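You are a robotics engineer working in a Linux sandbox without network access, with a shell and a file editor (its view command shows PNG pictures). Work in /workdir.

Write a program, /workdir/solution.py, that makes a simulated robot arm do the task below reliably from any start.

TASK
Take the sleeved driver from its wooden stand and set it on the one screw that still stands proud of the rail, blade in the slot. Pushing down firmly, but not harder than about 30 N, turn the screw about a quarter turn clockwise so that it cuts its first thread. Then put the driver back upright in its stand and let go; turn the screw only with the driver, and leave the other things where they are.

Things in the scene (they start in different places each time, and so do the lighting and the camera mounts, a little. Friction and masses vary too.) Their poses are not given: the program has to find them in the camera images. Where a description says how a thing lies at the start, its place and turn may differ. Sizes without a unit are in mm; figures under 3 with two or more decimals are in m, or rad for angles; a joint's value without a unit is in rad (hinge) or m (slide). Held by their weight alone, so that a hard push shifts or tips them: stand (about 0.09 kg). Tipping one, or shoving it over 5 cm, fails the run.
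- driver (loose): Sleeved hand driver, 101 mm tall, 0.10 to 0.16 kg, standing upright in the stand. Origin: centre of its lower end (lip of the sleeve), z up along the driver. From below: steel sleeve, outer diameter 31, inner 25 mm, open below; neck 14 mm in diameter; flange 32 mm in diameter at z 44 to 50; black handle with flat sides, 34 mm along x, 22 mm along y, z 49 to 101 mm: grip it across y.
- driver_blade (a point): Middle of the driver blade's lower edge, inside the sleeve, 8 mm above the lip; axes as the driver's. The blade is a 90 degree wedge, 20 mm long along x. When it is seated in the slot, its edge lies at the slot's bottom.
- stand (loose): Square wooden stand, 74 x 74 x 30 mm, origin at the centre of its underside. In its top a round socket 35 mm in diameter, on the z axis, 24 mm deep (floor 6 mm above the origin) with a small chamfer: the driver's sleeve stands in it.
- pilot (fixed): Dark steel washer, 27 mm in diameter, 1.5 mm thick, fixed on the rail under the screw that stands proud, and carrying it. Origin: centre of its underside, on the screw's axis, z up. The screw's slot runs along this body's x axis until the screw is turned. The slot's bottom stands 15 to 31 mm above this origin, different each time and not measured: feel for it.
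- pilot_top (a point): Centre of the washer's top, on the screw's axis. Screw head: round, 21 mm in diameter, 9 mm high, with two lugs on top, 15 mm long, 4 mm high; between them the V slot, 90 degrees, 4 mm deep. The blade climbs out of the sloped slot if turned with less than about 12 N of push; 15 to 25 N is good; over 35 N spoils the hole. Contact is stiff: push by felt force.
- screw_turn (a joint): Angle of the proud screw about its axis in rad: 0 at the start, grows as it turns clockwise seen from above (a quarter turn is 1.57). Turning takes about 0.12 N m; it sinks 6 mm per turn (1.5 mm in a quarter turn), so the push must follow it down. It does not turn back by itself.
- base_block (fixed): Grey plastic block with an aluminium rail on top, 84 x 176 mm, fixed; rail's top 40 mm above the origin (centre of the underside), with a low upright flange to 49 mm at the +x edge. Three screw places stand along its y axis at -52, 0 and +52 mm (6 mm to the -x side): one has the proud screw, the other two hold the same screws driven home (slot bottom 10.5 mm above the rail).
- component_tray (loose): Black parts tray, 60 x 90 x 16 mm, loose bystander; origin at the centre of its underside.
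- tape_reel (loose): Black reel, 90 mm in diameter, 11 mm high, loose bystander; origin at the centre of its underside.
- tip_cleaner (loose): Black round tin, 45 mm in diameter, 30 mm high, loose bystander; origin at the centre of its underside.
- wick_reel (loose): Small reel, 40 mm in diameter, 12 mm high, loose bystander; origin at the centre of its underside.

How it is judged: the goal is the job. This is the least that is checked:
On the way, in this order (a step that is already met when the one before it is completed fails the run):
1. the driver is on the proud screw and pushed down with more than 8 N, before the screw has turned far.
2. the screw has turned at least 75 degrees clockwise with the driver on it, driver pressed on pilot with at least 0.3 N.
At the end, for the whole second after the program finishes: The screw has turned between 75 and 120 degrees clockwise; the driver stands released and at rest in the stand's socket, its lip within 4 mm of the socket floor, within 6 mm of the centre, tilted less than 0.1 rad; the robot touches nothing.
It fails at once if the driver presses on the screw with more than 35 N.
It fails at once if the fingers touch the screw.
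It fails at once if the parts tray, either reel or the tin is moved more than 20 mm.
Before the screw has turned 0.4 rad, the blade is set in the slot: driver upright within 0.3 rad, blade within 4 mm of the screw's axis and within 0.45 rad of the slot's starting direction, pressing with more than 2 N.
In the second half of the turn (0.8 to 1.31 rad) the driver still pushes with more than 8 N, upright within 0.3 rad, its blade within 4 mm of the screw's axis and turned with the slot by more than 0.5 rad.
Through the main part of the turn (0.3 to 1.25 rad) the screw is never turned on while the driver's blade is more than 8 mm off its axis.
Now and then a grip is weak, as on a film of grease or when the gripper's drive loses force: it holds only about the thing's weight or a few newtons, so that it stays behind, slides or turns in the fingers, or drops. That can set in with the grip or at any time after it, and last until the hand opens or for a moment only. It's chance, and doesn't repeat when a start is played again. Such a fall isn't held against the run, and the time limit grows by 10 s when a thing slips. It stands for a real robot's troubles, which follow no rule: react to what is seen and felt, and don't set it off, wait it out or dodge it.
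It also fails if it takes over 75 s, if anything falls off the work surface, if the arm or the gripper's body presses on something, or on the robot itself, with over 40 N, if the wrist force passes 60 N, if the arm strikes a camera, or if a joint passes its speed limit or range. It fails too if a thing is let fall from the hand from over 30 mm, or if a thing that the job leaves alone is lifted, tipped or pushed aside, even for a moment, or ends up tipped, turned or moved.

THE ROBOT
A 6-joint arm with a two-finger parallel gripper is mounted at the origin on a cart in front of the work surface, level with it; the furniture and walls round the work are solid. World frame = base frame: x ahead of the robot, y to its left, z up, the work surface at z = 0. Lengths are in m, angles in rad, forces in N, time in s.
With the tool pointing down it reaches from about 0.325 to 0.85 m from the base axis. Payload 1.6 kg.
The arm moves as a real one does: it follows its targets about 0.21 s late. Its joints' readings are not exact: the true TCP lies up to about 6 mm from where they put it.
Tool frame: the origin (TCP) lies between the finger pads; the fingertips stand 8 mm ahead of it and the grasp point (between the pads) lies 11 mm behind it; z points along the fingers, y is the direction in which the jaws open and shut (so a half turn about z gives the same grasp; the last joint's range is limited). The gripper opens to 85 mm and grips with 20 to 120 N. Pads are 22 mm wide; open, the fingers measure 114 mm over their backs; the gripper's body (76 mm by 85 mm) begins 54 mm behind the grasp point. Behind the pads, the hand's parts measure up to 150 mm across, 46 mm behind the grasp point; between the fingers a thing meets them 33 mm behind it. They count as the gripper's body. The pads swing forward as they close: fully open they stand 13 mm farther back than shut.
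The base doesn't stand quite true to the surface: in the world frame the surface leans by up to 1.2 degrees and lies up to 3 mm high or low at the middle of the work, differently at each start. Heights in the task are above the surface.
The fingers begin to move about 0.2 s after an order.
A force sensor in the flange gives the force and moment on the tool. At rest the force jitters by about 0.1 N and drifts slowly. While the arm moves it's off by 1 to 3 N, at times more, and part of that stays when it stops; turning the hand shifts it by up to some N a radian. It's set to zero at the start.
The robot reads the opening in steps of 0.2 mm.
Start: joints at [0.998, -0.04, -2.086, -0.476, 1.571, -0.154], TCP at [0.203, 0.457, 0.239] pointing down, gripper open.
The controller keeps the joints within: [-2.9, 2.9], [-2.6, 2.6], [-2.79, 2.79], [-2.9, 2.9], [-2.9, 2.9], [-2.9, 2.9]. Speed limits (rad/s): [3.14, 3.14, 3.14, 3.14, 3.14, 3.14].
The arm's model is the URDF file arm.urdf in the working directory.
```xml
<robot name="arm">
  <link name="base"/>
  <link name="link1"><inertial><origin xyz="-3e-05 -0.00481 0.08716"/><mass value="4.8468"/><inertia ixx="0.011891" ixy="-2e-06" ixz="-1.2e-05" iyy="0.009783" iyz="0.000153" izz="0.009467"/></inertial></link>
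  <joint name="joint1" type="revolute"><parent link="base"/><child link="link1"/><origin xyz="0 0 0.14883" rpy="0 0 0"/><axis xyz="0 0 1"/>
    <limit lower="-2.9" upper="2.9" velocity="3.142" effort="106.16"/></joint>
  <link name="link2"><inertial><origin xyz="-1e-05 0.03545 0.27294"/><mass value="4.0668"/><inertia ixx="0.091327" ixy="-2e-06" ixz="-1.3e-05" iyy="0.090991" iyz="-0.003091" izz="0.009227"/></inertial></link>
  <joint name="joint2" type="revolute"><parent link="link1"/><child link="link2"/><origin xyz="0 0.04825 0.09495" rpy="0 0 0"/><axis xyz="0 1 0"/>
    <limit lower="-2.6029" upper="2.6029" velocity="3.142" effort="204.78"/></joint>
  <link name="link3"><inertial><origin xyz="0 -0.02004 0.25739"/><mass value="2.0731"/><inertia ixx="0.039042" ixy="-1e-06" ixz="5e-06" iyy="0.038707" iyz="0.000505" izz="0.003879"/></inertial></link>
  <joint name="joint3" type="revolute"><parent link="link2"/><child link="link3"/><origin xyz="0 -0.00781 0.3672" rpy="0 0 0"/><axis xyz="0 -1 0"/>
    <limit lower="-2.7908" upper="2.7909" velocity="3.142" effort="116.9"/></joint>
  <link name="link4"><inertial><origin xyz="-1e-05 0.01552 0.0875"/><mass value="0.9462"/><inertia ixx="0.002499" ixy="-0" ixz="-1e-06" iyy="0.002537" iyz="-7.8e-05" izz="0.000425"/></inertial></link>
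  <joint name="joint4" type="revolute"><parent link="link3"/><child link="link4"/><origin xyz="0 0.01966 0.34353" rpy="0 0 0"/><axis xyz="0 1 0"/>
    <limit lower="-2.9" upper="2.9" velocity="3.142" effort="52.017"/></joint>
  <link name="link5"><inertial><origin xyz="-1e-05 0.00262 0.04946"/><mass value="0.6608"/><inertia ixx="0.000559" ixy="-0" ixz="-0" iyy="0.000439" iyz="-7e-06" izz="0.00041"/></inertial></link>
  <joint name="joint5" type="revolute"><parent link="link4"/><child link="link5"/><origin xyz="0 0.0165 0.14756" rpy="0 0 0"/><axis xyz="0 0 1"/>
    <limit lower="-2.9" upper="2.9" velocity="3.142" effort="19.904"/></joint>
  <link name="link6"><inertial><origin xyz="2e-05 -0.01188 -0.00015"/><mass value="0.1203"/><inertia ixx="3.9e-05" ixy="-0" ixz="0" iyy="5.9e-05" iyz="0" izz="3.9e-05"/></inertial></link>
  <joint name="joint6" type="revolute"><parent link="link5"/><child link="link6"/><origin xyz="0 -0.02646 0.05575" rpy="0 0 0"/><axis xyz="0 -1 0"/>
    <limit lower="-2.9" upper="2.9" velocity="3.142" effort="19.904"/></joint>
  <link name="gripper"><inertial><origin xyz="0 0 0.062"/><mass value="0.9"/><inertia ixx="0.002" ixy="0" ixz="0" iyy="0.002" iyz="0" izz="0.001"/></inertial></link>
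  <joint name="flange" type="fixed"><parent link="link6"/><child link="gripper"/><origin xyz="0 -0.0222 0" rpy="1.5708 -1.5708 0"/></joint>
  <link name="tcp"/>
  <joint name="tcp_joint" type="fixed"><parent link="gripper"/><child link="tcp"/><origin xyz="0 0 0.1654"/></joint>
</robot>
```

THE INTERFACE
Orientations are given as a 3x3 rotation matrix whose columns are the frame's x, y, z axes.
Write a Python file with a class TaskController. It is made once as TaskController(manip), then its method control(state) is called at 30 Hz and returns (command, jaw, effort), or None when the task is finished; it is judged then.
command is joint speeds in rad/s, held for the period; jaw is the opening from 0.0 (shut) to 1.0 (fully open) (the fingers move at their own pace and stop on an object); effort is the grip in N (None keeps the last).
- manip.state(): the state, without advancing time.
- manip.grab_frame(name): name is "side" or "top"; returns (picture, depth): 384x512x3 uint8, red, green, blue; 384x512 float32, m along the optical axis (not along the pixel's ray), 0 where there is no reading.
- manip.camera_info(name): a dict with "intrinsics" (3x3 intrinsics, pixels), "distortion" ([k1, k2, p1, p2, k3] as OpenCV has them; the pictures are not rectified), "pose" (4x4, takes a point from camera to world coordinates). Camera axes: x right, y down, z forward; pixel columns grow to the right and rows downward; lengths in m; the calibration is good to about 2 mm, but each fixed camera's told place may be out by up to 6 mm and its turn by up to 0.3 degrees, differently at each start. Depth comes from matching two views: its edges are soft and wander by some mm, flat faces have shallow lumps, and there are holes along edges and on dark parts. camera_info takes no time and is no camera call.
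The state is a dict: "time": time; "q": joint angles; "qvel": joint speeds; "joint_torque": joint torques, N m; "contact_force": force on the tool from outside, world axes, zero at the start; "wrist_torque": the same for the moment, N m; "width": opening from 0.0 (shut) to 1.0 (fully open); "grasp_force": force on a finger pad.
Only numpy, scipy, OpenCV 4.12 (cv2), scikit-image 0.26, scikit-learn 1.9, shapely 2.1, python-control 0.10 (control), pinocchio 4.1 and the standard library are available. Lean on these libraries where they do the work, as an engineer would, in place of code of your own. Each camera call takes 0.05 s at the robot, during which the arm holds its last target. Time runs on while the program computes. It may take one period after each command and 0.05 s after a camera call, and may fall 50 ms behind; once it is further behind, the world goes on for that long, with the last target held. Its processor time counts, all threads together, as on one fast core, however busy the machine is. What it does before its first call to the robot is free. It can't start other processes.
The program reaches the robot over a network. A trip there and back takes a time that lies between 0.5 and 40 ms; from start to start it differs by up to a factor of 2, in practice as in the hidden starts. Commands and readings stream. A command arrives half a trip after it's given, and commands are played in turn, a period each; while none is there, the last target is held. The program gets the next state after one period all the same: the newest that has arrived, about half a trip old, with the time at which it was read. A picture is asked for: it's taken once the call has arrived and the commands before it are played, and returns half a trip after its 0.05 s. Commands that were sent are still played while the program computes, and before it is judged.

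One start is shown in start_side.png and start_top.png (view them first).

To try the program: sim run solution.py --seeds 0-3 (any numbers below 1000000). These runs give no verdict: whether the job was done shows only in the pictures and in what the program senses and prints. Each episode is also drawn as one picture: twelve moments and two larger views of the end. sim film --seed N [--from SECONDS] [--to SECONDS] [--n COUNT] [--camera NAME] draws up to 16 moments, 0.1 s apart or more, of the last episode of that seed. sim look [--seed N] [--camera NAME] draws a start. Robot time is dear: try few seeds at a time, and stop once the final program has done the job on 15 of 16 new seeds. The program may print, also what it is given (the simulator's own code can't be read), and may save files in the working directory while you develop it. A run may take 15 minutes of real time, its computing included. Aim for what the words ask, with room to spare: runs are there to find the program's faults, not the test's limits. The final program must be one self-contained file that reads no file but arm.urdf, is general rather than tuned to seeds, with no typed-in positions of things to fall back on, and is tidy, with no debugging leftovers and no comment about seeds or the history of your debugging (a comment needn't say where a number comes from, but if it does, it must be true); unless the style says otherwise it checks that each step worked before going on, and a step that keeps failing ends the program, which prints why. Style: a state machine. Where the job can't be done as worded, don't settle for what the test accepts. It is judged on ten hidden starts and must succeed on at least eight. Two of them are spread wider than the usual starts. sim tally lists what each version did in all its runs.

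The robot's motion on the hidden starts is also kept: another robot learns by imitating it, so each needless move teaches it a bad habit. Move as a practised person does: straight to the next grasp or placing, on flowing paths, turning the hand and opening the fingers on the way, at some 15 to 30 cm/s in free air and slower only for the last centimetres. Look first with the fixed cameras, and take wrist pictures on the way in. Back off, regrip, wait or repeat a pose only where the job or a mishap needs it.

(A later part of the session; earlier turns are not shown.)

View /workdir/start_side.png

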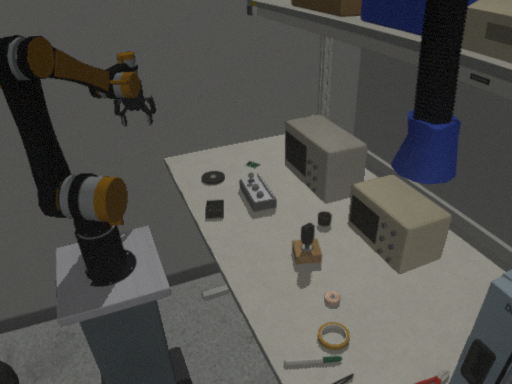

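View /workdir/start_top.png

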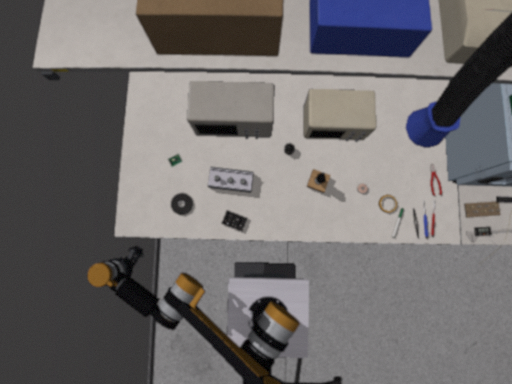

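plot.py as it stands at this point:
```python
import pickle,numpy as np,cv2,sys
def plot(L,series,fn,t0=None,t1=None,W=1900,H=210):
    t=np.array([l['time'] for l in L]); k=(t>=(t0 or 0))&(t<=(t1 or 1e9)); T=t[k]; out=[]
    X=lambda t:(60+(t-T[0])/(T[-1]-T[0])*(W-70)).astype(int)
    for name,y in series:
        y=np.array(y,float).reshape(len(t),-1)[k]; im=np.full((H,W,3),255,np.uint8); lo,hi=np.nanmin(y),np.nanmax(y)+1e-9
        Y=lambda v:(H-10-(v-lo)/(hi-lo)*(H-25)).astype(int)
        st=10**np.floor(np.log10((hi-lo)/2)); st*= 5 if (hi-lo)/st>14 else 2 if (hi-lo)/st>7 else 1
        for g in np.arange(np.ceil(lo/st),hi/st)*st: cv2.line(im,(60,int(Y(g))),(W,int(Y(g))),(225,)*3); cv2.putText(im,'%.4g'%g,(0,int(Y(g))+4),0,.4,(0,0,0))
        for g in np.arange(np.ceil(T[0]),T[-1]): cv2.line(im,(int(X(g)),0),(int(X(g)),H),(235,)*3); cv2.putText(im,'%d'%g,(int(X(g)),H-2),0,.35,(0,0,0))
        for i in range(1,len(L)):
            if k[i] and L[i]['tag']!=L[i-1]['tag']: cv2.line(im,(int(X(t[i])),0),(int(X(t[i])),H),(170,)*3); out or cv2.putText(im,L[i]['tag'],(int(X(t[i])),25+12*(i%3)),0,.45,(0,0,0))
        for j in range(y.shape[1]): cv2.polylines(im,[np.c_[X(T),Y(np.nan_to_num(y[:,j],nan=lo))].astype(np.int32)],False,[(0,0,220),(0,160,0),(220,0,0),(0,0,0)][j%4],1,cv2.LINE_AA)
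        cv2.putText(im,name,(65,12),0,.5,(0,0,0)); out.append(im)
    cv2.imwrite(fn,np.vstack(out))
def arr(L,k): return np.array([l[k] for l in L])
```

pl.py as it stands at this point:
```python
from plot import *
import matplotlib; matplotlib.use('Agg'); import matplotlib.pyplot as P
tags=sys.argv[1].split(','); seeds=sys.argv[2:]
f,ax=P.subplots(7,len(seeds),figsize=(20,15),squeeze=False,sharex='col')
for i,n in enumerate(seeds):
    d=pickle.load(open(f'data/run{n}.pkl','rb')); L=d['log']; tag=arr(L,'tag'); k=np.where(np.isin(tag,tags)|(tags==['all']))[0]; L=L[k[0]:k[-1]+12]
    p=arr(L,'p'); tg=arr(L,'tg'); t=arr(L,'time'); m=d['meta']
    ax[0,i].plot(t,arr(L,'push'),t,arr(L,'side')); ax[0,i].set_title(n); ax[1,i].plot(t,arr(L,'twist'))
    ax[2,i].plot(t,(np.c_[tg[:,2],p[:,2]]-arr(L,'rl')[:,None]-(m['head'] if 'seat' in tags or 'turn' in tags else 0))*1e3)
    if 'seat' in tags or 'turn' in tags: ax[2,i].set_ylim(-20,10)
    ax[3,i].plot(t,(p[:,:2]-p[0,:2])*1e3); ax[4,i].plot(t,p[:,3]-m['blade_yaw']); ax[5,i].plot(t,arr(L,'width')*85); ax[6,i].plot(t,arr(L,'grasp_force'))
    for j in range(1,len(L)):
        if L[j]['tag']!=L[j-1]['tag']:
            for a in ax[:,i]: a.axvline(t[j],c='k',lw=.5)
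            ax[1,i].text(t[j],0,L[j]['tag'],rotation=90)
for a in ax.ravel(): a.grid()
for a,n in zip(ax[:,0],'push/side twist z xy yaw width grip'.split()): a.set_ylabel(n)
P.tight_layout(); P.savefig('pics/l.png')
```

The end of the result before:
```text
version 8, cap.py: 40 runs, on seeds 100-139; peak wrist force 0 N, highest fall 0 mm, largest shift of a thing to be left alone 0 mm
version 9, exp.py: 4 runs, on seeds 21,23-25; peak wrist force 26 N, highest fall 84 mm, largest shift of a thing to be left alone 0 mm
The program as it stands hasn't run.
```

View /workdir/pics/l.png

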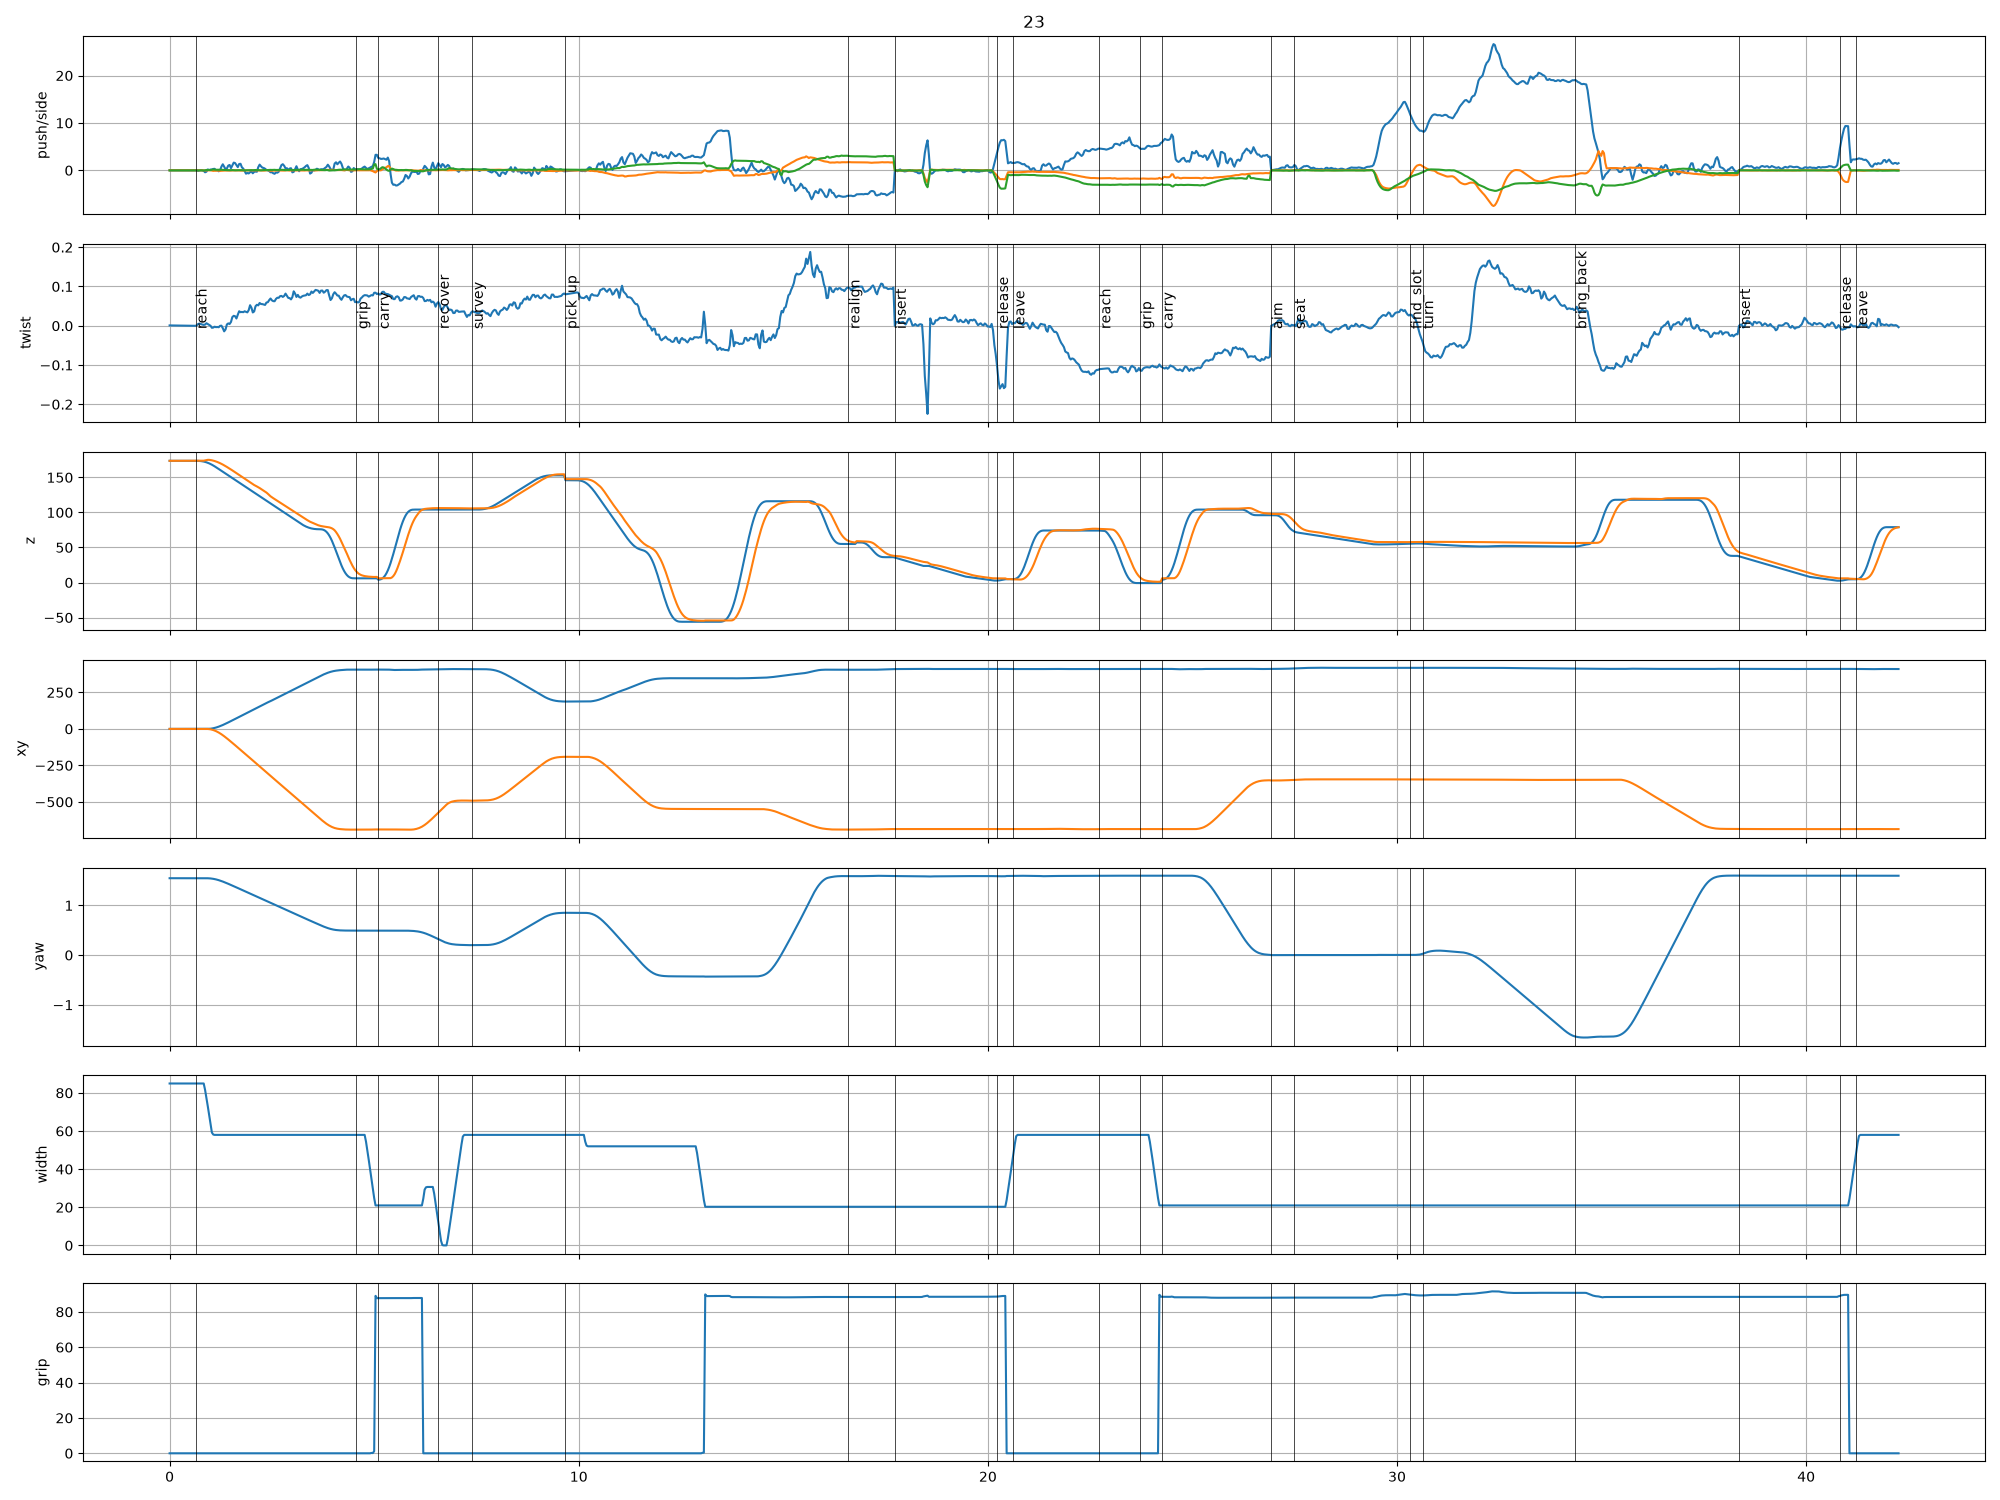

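```bash
cd /workdir; cat > a9.py <<'E'
from plot import *
np.set_printoptions(precision=3,suppress=True)
for n in (0,9,19,20,21,22,23,24,25,3,6,18):
    d=pickle.load(open(f'data/run{n}.pkl','rb')); L=d['log']; tag=arr(L,'tag'); p=arr(L,'p'); tg=arr(L,'tg'); F=np.c_[arr(L,'side'),arr(L,'push')]
    k=np.where(np.isin(tag,['seat','find_slot','turn']))[0]; k=k[k>k[0]+30]; u=p[k[0],:2]/np.linalg.norm(p[k[0],:2]); R=np.array([[u[0],u[1],0],[-u[1],u[0],0],[0,0,1]])
    D=(p[k,:3]-tg[k-7,:3])@R.T*1e3; X=np.c_[F[k]@R.T,np.ones(len(k))]; w=np.linalg.lstsq(X,D,rcond=None)[0]
    print(n,'r %.2f'%np.linalg.norm(p[k[0],:2]),w[:3].T.ravel(),(D-X@w).std(0))
E
python3 a9.py; python3 pl.py seat,turn 21 23 24 25
```

View /workdir/pics/l.png

```text
0 r 0.52 [ 0.262 -0.352  0.108 -0.03   0.231 -0.043  0.266 -0.397  0.155] [0.511 0.075 0.522]
9 r 0.58 [ 0.238 -0.11   0.163 -0.043  0.119 -0.007  0.231 -0.171  0.229] [0.204 0.142 0.292]
19 r 0.44 [ 0.288 -0.059  0.19   0.054  0.235  0.033  0.118  0.089  0.207] [0.117 0.369 0.286]
20 r 0.63 [ 0.101 -0.235  0.175  0.327  0.643 -0.029  0.007 -0.015  0.193] [0.36  0.441 0.488]
21 r 0.44 [ 0.31   0.02   0.161  0.173  0.021 -0.029  0.3    0.073  0.19 ] [0.209 0.198 0.228]
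22 r 0.52 [0.137 0.065 0.127 0.156 0.31  0.112 0.129 0.045 0.145] [0.134 0.454 0.317]
23 r 0.63 [ 0.195  0.003  0.189  0.125  0.192  0.06  -0.084  0.088  0.189] [0.128 0.296 0.516]
24 r 0.49 [ 0.247  0.025  0.165  0.279  0.163 -0.015  0.222 -0.008  0.2  ] [0.177 0.389 0.168]
25 r 0.46 [0.197 0.031 0.169 0.17  0.223 0.059 0.152 0.066 0.185] [0.12  0.318 0.162]
3 r 0.43 [ 0.301 -0.07   0.198 -0.009  0.275  0.001  0.247 -0.1    0.208] [0.082 0.166 0.137]
6 r 0.49 [ 0.247  0.033  0.188  0.015  0.369 -0.077  0.13   0.205  0.193] [0.079 0.265 0.289]
18 r 0.60 [0.285 0.075 0.207 0.121 0.445 0.02  0.285 0.445 0.268] [0.126 0.449 0.408]
```

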